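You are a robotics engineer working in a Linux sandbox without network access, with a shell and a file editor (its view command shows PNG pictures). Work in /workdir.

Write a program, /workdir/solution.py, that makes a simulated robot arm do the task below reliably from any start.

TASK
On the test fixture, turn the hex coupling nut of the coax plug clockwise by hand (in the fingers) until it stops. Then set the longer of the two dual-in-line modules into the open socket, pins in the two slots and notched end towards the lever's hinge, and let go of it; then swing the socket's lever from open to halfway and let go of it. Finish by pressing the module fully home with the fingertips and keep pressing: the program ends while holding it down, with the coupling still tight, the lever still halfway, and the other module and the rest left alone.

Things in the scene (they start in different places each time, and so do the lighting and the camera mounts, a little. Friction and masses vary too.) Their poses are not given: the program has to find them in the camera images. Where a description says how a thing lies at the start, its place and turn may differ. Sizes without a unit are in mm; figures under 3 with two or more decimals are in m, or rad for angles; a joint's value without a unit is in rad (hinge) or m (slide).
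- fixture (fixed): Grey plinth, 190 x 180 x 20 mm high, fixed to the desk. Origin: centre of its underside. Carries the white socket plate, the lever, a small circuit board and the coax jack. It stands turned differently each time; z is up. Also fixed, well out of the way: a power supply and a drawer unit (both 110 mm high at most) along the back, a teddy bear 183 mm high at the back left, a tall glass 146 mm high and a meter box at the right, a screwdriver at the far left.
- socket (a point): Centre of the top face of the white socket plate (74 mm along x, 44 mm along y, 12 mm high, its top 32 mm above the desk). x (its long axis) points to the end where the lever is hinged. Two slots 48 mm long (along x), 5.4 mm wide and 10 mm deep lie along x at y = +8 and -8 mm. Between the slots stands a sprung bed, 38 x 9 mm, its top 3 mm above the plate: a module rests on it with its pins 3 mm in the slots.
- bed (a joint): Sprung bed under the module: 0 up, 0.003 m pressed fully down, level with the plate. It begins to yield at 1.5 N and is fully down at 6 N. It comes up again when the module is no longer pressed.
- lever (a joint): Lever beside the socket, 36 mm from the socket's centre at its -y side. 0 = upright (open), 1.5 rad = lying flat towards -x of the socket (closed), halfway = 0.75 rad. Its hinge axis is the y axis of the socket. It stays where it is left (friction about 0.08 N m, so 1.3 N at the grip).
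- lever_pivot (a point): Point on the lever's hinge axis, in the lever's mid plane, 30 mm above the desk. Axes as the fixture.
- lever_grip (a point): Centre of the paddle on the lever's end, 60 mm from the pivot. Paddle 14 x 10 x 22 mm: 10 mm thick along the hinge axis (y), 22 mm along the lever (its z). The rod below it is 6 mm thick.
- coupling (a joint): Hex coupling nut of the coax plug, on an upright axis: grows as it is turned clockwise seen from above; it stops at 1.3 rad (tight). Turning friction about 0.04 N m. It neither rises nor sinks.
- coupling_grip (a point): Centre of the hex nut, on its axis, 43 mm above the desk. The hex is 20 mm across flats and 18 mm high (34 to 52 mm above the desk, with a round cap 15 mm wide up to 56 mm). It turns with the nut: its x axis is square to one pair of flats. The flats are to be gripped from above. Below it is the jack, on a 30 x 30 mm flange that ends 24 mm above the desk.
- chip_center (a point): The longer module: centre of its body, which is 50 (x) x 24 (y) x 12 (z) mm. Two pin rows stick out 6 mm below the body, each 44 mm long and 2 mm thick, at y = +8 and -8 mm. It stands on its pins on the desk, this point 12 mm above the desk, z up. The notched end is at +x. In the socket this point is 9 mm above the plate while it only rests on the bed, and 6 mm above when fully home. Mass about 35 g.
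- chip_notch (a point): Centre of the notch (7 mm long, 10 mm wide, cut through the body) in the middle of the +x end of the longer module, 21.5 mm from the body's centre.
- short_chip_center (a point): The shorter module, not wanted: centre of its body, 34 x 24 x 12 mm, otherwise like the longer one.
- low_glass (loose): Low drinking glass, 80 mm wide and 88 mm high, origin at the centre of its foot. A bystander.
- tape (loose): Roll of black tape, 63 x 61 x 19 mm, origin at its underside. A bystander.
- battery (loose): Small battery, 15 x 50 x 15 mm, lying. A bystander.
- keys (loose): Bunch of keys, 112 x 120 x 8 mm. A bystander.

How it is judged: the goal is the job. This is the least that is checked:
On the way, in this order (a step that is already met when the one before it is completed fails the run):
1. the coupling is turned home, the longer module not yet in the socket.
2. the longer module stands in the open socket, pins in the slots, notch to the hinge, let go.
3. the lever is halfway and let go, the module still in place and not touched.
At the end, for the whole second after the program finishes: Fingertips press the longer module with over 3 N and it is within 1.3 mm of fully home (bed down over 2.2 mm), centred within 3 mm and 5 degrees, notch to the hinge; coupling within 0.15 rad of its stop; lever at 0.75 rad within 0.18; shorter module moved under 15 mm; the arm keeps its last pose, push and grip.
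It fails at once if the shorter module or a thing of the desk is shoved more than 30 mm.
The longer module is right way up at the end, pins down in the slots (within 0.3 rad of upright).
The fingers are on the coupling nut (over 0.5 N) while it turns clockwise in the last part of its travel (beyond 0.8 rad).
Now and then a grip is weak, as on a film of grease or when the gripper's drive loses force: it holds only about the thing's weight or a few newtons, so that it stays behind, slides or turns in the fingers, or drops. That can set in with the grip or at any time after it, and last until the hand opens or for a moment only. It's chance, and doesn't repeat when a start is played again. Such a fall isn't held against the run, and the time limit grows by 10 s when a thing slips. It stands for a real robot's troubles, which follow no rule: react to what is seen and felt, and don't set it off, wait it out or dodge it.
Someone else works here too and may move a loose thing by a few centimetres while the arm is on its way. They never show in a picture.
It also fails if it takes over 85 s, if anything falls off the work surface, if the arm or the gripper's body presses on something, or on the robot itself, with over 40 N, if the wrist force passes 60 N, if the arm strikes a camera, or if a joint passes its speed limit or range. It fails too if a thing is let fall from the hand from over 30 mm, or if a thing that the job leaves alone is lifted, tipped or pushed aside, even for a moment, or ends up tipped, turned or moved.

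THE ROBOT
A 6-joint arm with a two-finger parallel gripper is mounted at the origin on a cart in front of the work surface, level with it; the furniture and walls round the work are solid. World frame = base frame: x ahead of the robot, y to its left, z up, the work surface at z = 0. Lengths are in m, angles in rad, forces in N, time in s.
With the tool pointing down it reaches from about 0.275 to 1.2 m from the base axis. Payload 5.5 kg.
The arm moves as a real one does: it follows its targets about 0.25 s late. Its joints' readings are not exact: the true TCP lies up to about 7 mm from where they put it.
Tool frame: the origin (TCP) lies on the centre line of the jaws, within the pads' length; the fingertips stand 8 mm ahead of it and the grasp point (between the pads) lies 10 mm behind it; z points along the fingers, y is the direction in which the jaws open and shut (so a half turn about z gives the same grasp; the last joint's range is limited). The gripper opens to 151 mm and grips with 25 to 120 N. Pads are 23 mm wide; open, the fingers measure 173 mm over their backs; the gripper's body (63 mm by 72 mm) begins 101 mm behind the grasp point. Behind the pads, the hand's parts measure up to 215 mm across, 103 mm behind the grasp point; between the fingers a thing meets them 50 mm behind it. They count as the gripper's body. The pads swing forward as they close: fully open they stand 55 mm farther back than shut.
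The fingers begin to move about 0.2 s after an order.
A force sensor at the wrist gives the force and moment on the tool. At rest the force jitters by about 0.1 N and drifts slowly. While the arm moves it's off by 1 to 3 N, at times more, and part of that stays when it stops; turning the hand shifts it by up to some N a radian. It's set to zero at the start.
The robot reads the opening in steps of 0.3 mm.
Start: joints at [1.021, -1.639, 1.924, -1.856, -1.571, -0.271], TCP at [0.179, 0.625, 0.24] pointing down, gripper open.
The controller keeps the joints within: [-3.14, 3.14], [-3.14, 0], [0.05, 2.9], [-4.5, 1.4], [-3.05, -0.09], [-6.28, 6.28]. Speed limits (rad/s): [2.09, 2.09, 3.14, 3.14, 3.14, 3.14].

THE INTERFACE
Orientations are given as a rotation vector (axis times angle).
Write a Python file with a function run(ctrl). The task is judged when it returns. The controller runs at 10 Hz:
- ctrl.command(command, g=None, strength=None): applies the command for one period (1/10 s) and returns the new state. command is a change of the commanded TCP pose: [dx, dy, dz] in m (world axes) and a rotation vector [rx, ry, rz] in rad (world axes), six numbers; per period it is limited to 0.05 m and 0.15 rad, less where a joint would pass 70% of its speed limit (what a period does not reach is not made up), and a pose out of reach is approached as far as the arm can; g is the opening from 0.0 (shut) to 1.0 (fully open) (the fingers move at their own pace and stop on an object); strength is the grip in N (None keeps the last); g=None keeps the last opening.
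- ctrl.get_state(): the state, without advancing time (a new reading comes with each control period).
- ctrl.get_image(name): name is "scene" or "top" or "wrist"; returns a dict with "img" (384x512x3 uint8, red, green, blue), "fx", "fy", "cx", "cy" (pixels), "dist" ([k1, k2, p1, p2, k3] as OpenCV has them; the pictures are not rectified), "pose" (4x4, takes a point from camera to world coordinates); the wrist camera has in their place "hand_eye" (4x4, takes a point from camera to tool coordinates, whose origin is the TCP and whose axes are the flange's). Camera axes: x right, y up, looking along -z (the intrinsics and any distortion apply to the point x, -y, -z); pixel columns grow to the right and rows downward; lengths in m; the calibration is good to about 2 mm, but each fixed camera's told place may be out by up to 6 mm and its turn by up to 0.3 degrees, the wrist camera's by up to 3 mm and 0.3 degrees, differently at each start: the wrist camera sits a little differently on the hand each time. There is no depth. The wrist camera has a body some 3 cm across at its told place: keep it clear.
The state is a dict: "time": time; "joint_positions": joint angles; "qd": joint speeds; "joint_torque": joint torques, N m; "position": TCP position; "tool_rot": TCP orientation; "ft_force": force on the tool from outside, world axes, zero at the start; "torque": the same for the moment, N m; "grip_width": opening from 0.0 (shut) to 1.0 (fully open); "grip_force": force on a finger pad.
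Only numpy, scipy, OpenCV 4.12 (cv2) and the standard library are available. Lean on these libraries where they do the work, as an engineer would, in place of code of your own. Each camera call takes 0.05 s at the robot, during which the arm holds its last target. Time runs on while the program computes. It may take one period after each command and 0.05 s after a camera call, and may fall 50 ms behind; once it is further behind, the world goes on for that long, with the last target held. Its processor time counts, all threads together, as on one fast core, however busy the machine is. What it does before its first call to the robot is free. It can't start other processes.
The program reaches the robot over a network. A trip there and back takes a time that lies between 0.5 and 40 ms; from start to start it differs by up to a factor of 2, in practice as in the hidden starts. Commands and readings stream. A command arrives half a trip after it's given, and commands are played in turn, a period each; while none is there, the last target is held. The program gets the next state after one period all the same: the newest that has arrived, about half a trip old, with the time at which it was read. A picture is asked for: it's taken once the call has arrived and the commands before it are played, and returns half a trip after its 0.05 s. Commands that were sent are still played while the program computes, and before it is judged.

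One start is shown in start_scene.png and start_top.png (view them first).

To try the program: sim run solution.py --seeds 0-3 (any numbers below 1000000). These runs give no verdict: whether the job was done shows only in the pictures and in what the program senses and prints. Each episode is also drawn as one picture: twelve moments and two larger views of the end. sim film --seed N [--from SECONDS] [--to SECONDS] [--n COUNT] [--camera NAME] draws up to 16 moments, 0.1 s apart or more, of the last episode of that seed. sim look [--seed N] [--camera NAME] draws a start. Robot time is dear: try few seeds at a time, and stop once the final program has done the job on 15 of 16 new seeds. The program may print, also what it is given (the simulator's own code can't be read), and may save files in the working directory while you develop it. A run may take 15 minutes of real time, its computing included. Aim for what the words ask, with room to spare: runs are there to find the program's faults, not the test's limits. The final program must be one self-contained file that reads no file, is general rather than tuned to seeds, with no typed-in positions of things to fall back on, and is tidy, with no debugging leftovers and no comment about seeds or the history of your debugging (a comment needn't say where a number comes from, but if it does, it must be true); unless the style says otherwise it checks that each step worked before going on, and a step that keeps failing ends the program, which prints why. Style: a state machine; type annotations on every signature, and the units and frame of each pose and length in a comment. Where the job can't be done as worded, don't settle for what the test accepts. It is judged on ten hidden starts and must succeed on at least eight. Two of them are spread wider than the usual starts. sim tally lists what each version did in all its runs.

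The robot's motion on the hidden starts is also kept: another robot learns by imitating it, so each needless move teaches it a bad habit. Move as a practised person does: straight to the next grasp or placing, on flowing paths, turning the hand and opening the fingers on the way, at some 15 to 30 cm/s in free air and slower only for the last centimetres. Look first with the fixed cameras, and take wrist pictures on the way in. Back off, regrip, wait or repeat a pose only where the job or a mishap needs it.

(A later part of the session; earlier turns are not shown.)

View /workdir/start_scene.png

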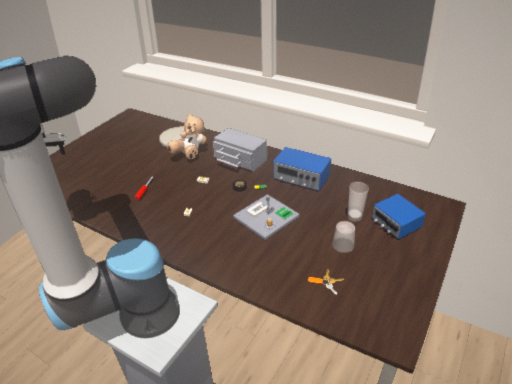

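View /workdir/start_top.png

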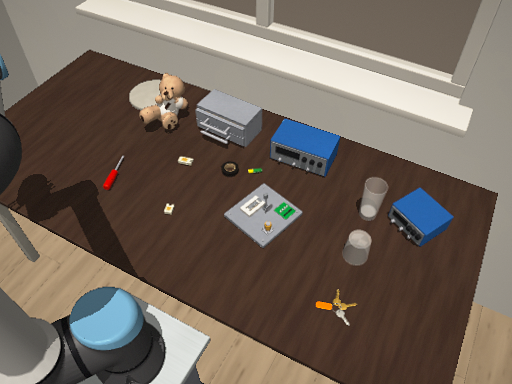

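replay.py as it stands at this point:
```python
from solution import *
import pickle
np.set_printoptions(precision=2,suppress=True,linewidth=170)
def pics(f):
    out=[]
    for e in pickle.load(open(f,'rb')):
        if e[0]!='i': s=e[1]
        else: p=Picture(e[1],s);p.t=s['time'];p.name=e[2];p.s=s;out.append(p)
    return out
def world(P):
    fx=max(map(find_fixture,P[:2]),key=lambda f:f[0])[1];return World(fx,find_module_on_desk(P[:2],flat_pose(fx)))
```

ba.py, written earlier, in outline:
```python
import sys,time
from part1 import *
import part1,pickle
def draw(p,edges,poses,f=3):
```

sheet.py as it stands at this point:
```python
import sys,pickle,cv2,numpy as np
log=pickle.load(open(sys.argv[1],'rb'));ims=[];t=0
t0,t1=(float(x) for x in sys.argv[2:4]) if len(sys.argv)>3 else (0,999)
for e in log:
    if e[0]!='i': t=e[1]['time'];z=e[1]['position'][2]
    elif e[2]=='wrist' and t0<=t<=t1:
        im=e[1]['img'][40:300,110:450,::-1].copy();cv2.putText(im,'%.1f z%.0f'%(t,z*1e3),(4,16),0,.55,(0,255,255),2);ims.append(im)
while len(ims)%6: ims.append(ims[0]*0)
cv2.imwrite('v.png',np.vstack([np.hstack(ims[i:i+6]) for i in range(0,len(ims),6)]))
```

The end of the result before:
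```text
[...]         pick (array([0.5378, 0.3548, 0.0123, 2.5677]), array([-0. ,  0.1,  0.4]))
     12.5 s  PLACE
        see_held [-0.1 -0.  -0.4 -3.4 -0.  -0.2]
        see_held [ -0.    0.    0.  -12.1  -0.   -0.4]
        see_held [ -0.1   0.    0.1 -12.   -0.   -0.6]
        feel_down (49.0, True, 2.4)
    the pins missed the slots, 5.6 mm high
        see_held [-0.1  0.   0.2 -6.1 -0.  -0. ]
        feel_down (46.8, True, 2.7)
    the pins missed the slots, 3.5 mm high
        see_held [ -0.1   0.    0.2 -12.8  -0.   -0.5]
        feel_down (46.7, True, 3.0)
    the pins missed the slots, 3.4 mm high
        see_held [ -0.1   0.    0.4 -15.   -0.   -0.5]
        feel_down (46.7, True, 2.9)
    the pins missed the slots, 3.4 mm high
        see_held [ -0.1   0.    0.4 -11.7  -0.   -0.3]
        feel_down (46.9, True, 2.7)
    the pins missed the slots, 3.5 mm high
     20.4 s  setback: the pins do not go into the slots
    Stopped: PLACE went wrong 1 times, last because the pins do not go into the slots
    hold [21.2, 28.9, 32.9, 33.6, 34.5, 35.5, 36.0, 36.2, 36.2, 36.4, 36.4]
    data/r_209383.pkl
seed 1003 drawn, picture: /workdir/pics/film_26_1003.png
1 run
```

```bash
cd /workdir; mv data/r_209383.pkl data/s1003.pkl; python3 - <<'E'
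import pickle,cv2,numpy as np
np.set_printoptions(precision=1,suppress=True)
log=pickle.load(open('data/s1003.pkl','rb'));ims=[]
for e in log:
    if e[0]!='i':
        t=e[1]['time'];z=e[1]['position'][2]
        if 15<t<18.3: print(round(t,1),e[1]['position']*1e3,e[1]['ft_force'],e[1]['torque'].round(2)*10)
    elif e[2]=='wrist' and 14.8<=t:
        im=cv2.resize(e[1]['img'][110:270,190:390,::-1],None,fx=3.3,fy=3.3,interpolation=cv2.INTER_CUBIC);cv2.putText(im,'%.1f z%.0f'%(t,z*1e3),(4,16),0,.55,(0,0,255),2);ims.append(im)
ims=ims[-6:]
cv2.imwrite('v.png',np.vstack([np.hstack(ims[:3]),np.hstack(ims[3:6])]))
E
```

View /workdir/v.png

View /workdir/pics/film_26_1003.png

```text
15.0 [475.1 -61.5  72.3] [0.2 0.4 2.1] [-0.9  0.1  0.1]
15.2 [468.6 -98.7  72.2] [-1.3 -0.7 -0. ] [-1.4  0.2 -0.1]
15.3 [ 465.6 -114.8   71.9] [ 0.3 -1.3 -0.9] [-0.7  0.1  0. ]
15.4 [ 463.  -129.3   71.3] [ 0.8 -0.5 -0.3] [-0.9  0.2 -0.1]
15.6 [ 459.6 -148.    69.4] [ 0.7 -0.8  0.5] [-1.1  0.2  0.1]
15.7 [ 458.5 -154.8   67.5] [-0.5 -0.3 -0.6] [-1.1  0.2 -0.1]
15.8 [ 457.9 -159.1   64.2] [-0.6  0.8  0.7] [-0.8  0.2 -0.1]
15.9 [ 457.3 -162.1   57.6] [ 0.3 -0.7  0.1] [-0.5  0.1  0. ]
16.0 [ 457.2 -162.8   54.2] [ 0.3 -0.3 -0.3] [-0.4  0.  -0. ]
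16.1 [ 457.1 -163.    51.6] [ 0.  -0.  -0.1] [-0.4  0.1  0. ]
16.2 [ 457.1 -163.1   50.2] [-0.2  0.1 -0.4] [-0.3  0.1  0. ]
16.3 [ 457.1 -163.2   49.5] [-0.1 -0.   1.3] [0.5 1.1 0. ]
16.4 [ 457.2 -163.3   49. ] [-0.3 -0.   2. ] [0.9 1.5 0.1]
16.5 [ 457.2 -163.3   48.4] [-0.6  0.5  2.4] [ 1.6  2.3 -0. ]
16.7 [ 457.3 -163.2   48.5] [-0.9 -0.   2.4] [-0.4  2.9  0. ]
16.8 [ 457.3 -162.9   48.8] [ 0.1 -0.4  2.3] [-2.1  0.1 -0. ]
16.9 [ 457.3 -162.3   48.6] [ 0.  -0.7  2.4] [-2.4 -0.1 -0. ]
17.0 [ 457.3 -162.    48.2] [ 0.1 -0.9  2.8] [-3.1  0.2  0.1]
17.1 [ 457.3 -161.9   47.6] [-0.5 -1.2  4.2] [-4.6  1.6  0.1]
17.2 [ 457.3 -161.8   46.8] [-0.8 -1.7  5.1] [-5.4  3.7 -0. ]
17.3 [ 457.4 -162.    46.4] [-4.5  1.4 16.3] [ 6.6 16.9 -0.2]
17.4 [ 457.4 -162.2   46.7] [-0.2  1.4  5. ] [ 6.4 -0.   0.1]
17.5 [ 457.4 -162.6   47.7] [0.1 1.3 3.7] [ 4.5 -0.5  0. ]
17.6 [ 457.4 -162.9   48.3] [-0.   1.2  2.9] [ 3.  -0.8 -0. ]
17.7 [ 457.4 -163.2   48.8] [-0.1  1.   2.3] [ 2.4 -0.9 -0.1]
17.8 [ 457.4 -163.7   48.9] [-0.1  0.6  2.5] [ 1.8  0.  -0. ]
17.9 [ 457.5 -164.3   48.7] [-0.5  0.7  2.7] [ 1.9  0.2 -0.1]
18.0 [ 457.5 -164.7   48.2] [-0.2  0.7  3.6] [ 2.7  0.5 -0.2]
18.1 [ 457.6 -164.9   47.5] [-0.8  1.3  4.2] [ 4.1  1.3 -0.1]
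18.2 [ 457.6 -165.    46.7] [-0.9  1.7  5.3] [ 5.4  2.6 -0.1]
```

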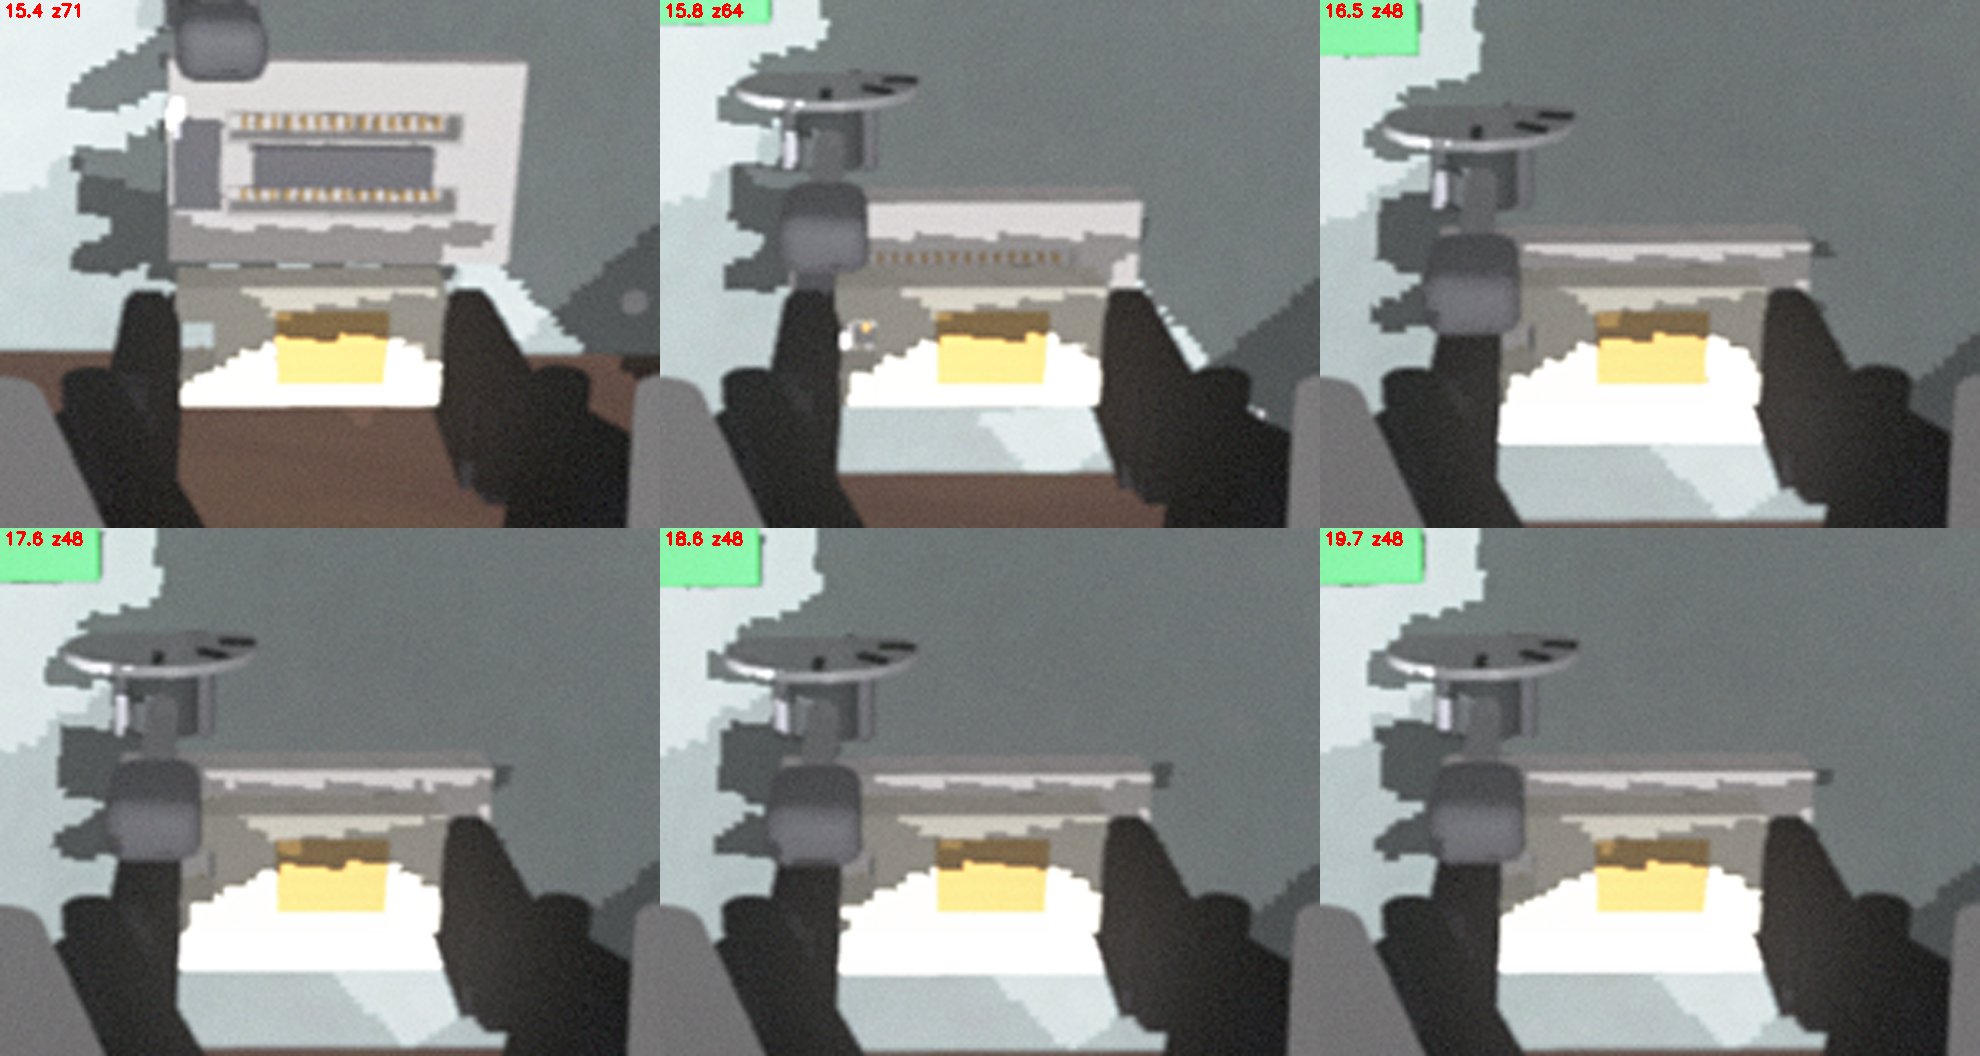

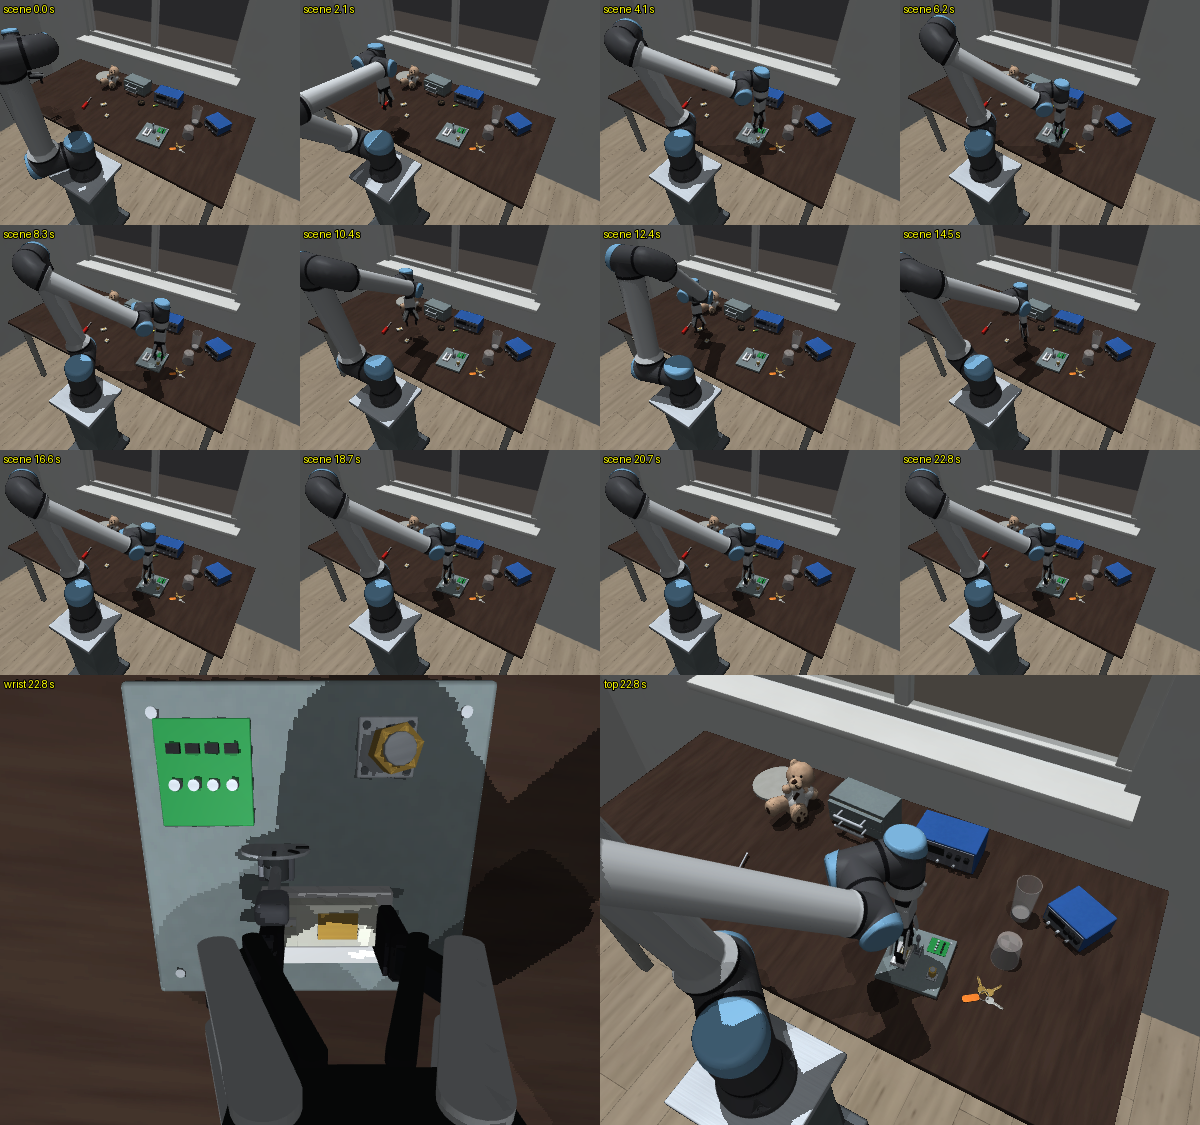

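```bash
cd /workdir; cat > t12.py <<'E'
from replay import *
import sys
from ba import draw
for f in sys.argv[1:]:
  P=pics(f);w=world(P);ims=[]
  for p in P[2:]:
    if p.t<6: r=w.see_fixture(p,True)
    elif not p.holding and p.t<13:
        r=w.see_module(p)
        M=w.frames(p,np.r_[w.mean,0,0,0,0])['module'];E=body_edges('held',np.linalg.inv(M)[:3,3])
        g=fit_edges(p,E+lid_edges('held'),lambda v:{'held':M@pose(v[:3],(0,0,v[3]))},np.zeros(4),np.diag([.005,.005,.01,.02])**2,(3,2));print('   free z',g.mean*1e3,g.support)
        ims.append(draw(p,E+lid_edges('held'),{'held':M},3)[250:750,500:1100])
    elif p.t<16: r=w.see_fixture(p)
    else: break
    E=w.arm_error(p.s['joint_positions']);print(round(p.t,1),r,p.tool[:3,3]*1e3,'dz',round(1e3*(E@p.tool-p.tool)[2,3],1),w.mean[:14]*1e3,w.mean[18:21]*1e3)
  if f==sys.argv[1]: cv2.imwrite('v.png',np.hstack(ims[-3:]))
E
python3 t12.py data/s1003.pkl data/r_201899.pkl
```

View /workdir/v.png

```text
3.3 True [ 396.87 -112.53  161.3 ] dz -1.4 [ 0.61  0.67  1.54  0.63  0.94 -0.29 -2.35 -0.19 -0.67 -1.18  0.33  0.13  0.26 14.84] [556.53 332.43  12.  ]
3.7 True [ 421.07 -201.62  152.41] dz -1.5 [ 0.77  0.66  1.83  0.28  1.45  0.49 -2.42 -0.24 -0.16 -1.53  1.29  1.6   0.38 17.05] [556.53 332.43  12.  ]
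4.1 True [ 435.03 -255.73  128.69] dz -1.5 [ 0.64  0.68  1.85  0.07  1.54  0.45 -2.5  -0.24  0.04 -1.47  1.55  1.65  0.52  9.51] [556.53 332.43  12.  ]
4.4 True [ 437.02 -264.4    86.2 ] dz -1.7 [ 0.63  0.75  2.31 -0.41  2.05  0.18 -2.48 -0.45 -0.2  -1.22  2.4   1.68  0.56  9.94] [556.53 332.43  12.  ]
   free z [ 0.59  0.24  5.52 26.47] {'held': np.float64(0.5)}
10.4 False [535.93 211.95 119.22] dz -1.8 [ 0.63  0.75  2.31 -0.41  2.05  0.18 -2.48 -0.45 -0.2  -1.22  2.4   1.68  0.56  9.94] [537.96 356.23  12.  ]
   free z [-0.14 -0.39  2.57  1.45] {'held': np.float64(0.7837837837837838)}
10.8 True [545.77 302.22 110.86] dz -2.0 [ 0.63  1.05  2.27 -0.32  2.02  0.16 -2.4  -0.52 -0.25 -1.45  2.64  1.77  0.6   9.97] [537.4  355.48  12.1 ]
   free z [ 0.25 -0.92  3.19  0.15] {'held': np.float64(0.7837837837837838)}
11.1 True [541.08 348.95  80.78] dz -2.2 [ 0.67  1.51  2.19 -0.51  2.02  0.28 -2.36 -0.56 -0.29 -1.5   2.82  2.02  0.61  9.73] [537.62 355.02  12.22]
   free z [-0.08 -0.18  0.43 -1.49] {'held': np.float64(0.7972972972972973)}
11.5 True [539.93 354.17  42.35] dz -2.4 [ 0.7   1.93  2.33 -0.9   1.63  0.44 -2.34 -0.66 -0.43 -1.25  3.22  2.44  0.52  9.13] [537.84 354.76  12.28]
12.5 False [540.22 354.39  15.02] dz -2.4 [ 0.7   1.93  2.33 -0.9   1.63  0.44 -2.34 -0.66 -0.43 -1.25  3.22  2.44  0.52  9.13] [537.84 354.76  12.28]
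15.0 False [475.12 -61.46  72.25] dz -2.2 [ 0.7   1.93  2.33 -0.9   1.63  0.44 -2.34 -0.66 -0.43 -1.25  3.22  2.44  0.52  9.13] [537.84 354.76  12.28]
15.4 True [ 463.01 -129.34   71.34] dz -1.8 [ 0.49  1.32  2.04  0.06  1.52  1.15 -2.72 -0.95 -0.03 -0.75  4.83  3.63  0.99  9.61] [537.84 354.29  12.24]
15.8 True [ 457.85 -159.15   64.15] dz -2.1 [ 0.33  1.13  2.65 -0.21  1.69  1.14 -2.57 -1.   -0.22 -0.65  5.11  3.89  0.74  8.96] [537.7  354.3   12.26]
3.2 True [385.1  -45.21 162.08] dz -1.7 [ 0.16  1.    1.91  0.54  0.7   0.1  -1.25  0.32  0.35 -0.28  0.01 -0.35  0.72 21.3 ] [541.58 311.41  12.  ]
3.5 True [ 410.9  -134.32  153.19] dz -1.6 [ 0.05  1.21  2.01 -1.5   0.29 -1.22 -1.84 -0.14  1.53  0.18  2.4  -1.17  1.55 21.43] [541.58 311.41  12.  ]
3.9 True [ 426.01 -188.51  129.65] dz -1.6 [-0.01  1.1   2.07 -1.59  0.41 -1.21 -1.86 -0.07  1.55  0.26  2.44 -0.69  1.94 16.63] [541.58 311.41  12.  ]
4.3 True [ 428.22 -196.18   87.48] dz -1.6 [-0.01  0.99  2.12 -1.51  0.39 -1.24 -1.8  -0.03  1.44  0.29  2.34 -0.76  2.13 16.43] [541.58 311.41  12.  ]
   free z [ 0.11 -4.22 13.29 27.01] {'held': np.float64(0.5540540540540541)}
9.7 False [518.24 189.28 120.32] dz -1.7 [-0.01  0.99  2.12 -1.51  0.39 -1.24 -1.8  -0.03  1.44  0.29  2.34 -0.76  2.13 16.43] [541.58 311.41  12.  ]
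   free z [0.29 0.67 3.96 0.22] {'held': np.float64(0.8108108108108109)}
10.1 True [536.17 271.66 111.65] dz -1.9 [-0.05  1.41  2.01 -1.53  0.37 -1.19 -1.77 -0.09  1.44  0.18  2.61 -0.67  2.23 16.41] [538.94 308.    12.16]
   free z [0.36 2.23 7.28 1.08] {'held': np.float64(0.7162162162162162)}
10.5 True [541.56 305.73  82.39] dz -1.9 [-0.05  1.67  1.86 -1.43  0.38 -1.24 -1.76 -0.13  1.47  0.05  2.76 -0.67  2.28 16.45] [538.92 307.86  12.26]
   free z [ 0.24  1.78  5.05 -2.19] {'held': np.float64(0.7837837837837838)}
10.8 True [540.35 308.37  44.14] dz -2.2 [-0.03  2.4   1.76 -1.69  0.33 -1.03 -1.75 -0.22  1.45  0.09  3.12 -0.45  2.16 16.52] [539.12 308.    12.46]
11.8 False [540.51 308.6   16.35] dz -2.2 [-0.03  2.4   1.76 -1.69  0.33 -1.03 -1.75 -0.22  1.45  0.09  3.12 -0.45  2.16 16.52] [539.12 308.    12.46]
13.8 False [496.16  -6.16  72.55] dz -2.0 [-0.03  2.4   1.76 -1.69  0.33 -1.03 -1.75 -0.22  1.45  0.09  3.12 -0.45  2.16 16.52] [539.12 308.    12.46]
14.4 False [482.44 -88.83  79.28] dz -2.0 [-0.03  2.4   1.76 -1.69  0.33 -1.03 -1.75 -0.22  1.45  0.09  3.12 -0.45  2.16 16.52] [539.12 308.    12.46]
14.8 False [490.84 -54.19  84.68] dz -2.0 [-0.03  2.4   1.76 -1.69  0.33 -1.03 -1.75 -0.22  1.45  0.09  3.12 -0.45  2.16 16.52] [539.12 308.    12.46]
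15.2 False [503.78  -2.42  81.4 ] dz -2.0 [-0.03  2.4   1.76 -1.69  0.33 -1.03 -1.75 -0.22  1.45  0.09  3.12 -0.45  2.16 16.52] [539.12 308.    12.46]
15.5 False [506.17  10.4   52.32] dz -2.0 [-0.03  2.4   1.76 -1.69  0.33 -1.03 -1.75 -0.22  1.45  0.09  3.12 -0.45  2.16 16.52] [539.12 308.    12.46]
15.9 False [506.16  11.51  27.67] dz -1.9 [-0.03  2.4   1.76 -1.69  0.33 -1.03 -1.75 -0.22  1.45  0.09  3.12 -0.45  2.16 16.52] [539.12 308.    12.46]
```

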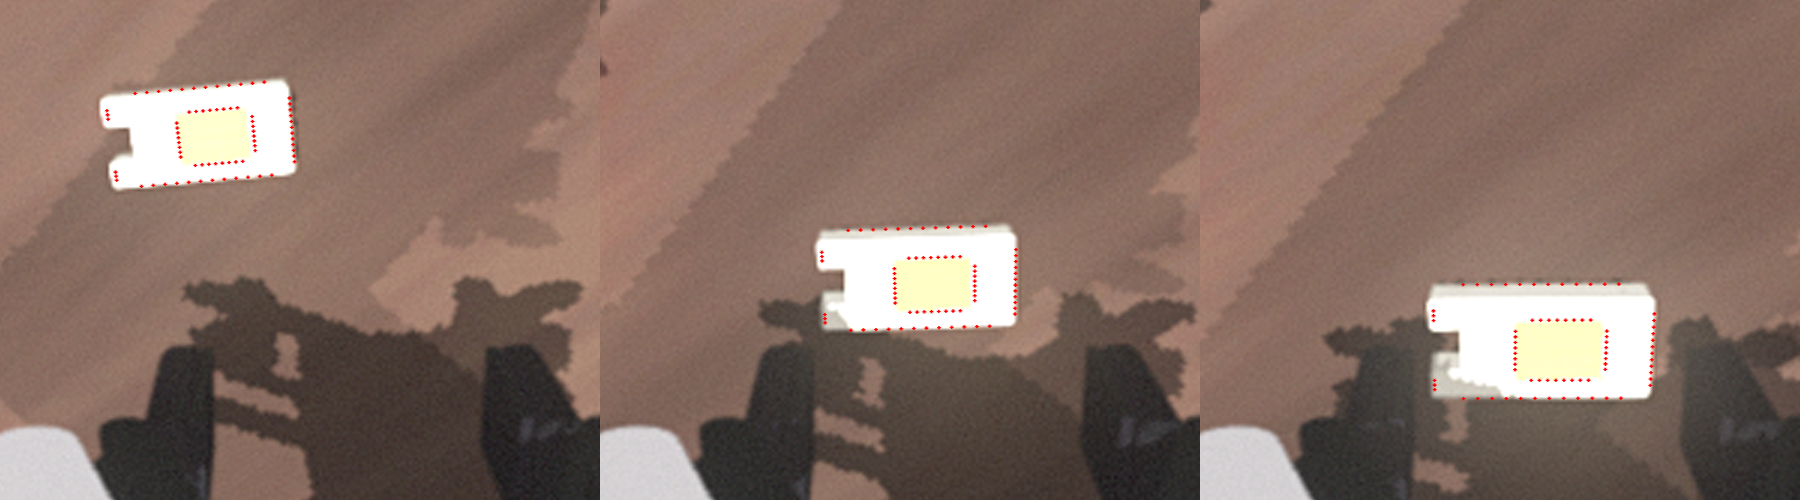

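```bash
cd /workdir; cat > t13.py <<'E'
from replay import *
import glob
for f in sorted(glob.glob('data/s*.pkl')+glob.glob('data/r_*.pkl')):
    C=[e[1] for e in pickle.load(open(f,'rb')) if e[0]=='c']
    H=[i for i,s in enumerate(C) if s['grip_force']>10 and s['grip_width']>.3]
    if not H: continue
    st=[i for i in H if i-1 not in H][-1];a=C[st+2]
    J=[i for i in H if i>st+12 and C[i]['position'][2]<.055]
    if not J: continue
    f0=C[J[0]]['ft_force'][2];b=next((C[i] for i in J if C[i]['ft_force'][2]-f0>2),None)
    if b is None: continue
    zc=b['position'][2]+(b['ft_force'][2]-f0-1.5)/1500;e=C[-1]
    print(f,'d %.1f'%(1e3*(zc-a['position'][2])-29),'zpick %.1f zc %.1f zpress %.1f'%(a['position'][2]*1e3,zc*1e3,e['position'][2]*1e3),a['position'][:2],b['position'][:2],a['joint_positions'],b['joint_positions'])
E
python3 t13.py
```

```text
data/r_182730.pkl d 0.7 zpick 16.0 zc 45.6 zpress 56.7 [0.58 0.08] [ 0.61 -0.05] [-0.17 -1.54  2.28 -2.32 -1.57  0.25] [-0.37 -1.54  2.22 -2.25 -1.57  1.37]
data/r_193877.pkl d 0.8 zpick 13.9 zc 43.8 zpress 56.7 [0.55 0.1 ] [ 0.62 -0.03] [-0.13 -1.58  2.33 -2.32 -1.57  1.  ] [-0.34 -1.53  2.21 -2.26 -1.57  1.48]
data/r_201899.pkl d 0.3 zpick 16.3 zc 45.6 zpress 56.2 [0.51 0.01] [ 0.48 -0.11] [-0.33 -1.69  2.42 -2.31 -1.57 -1.61] [-0.58 -1.76  2.41 -2.23 -1.57 -1.92]
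data/r_205571.pkl d 0.4 zpick 15.5 zc 45.0 zpress 56.3 [0.4  0.25] [0.51 0.02] [ 0.19 -1.75  2.47 -2.3  -1.57 -0.3 ] [-0.32 -1.72  2.39 -2.24 -1.57 -1.55]
data/r_208887.pkl d 0.6 zpick 16.2 zc 45.8 zpress 56.2 [0.42 0.14] [ 0.49 -0.14] [-0.09 -1.83  2.53 -2.27 -1.57  1.07] [-0.63 -1.73  2.39 -2.24 -1.57  0.75]
data/s1003.pkl d 5.3 zpick 15.2 zc 49.5 zpress 46.9 [0.54 0.35] [ 0.46 -0.16] [ 0.31 -1.44  2.18 -2.31 -1.57 -0.69] [-0.71 -1.78  2.42 -2.21 -1.57  0.75]
data/s11.pkl d -25.7 zpick 49.1 zc 52.4 zpress 56.3 [0.51 0.02] [0.51 0.02] [-0.31 -1.73  2.38 -2.23 -1.57 -1.54] [-0.31 -1.72  2.39 -2.25 -1.57 -1.55]
data/s12.pkl d 0.1 zpick 16.2 zc 45.3 zpress 56.2 [0.54 0.31] [ 0.48 -0.11] [ 0.24 -1.48  2.22 -2.31 -1.57 -1.06] [-0.58 -1.76  2.41 -2.23 -1.57 -1.92]
data/s13.pkl d 0.1 zpick 15.5 zc 44.6 zpress 56.7 [0.57 0.16] [ 0.61 -0.05] [-0.03 -1.53  2.28 -2.32 -1.57 -1.01] [-0.37 -1.54  2.22 -2.25 -1.57  1.37]
data/s25.pkl d -0.0 zpick 13.7 zc 42.7 zpress 56.9 [0.53 0.27] [ 0.61 -0.25] [ 0.17 -1.53  2.28 -2.32 -1.57 -0.96] [-0.66 -1.45  2.13 -2.25 -1.57 -2.14]
data/s7.pkl d -0.5 zpick 15.7 zc 44.1 zpress 56.5 [0.54 0.21] [0.55 0.05] [ 0.07 -1.55  2.3  -2.32 -1.57  0.14] [-0.23 -1.64  2.31 -2.26 -1.57 -1.61]
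data/s8.pkl d 0.6 zpick 15.6 zc 45.3 zpress 56.8 [0.49 0.25] [ 0.63 -0.12] [ 0.15 -1.61  2.35 -2.32 -1.57 -1.59] [-0.46 -1.49  2.17 -2.25 -1.57  0.91]
data/s9.pkl d -0.0 zpick 16.6 zc 45.6 zpress 115.2 [0.37 0.31] [ 0.49 -0.14] [ 0.32 -1.74  2.46 -2.3  -1.57  1.37] [-0.63 -1.73  2.39 -2.24 -1.57  0.75]
```

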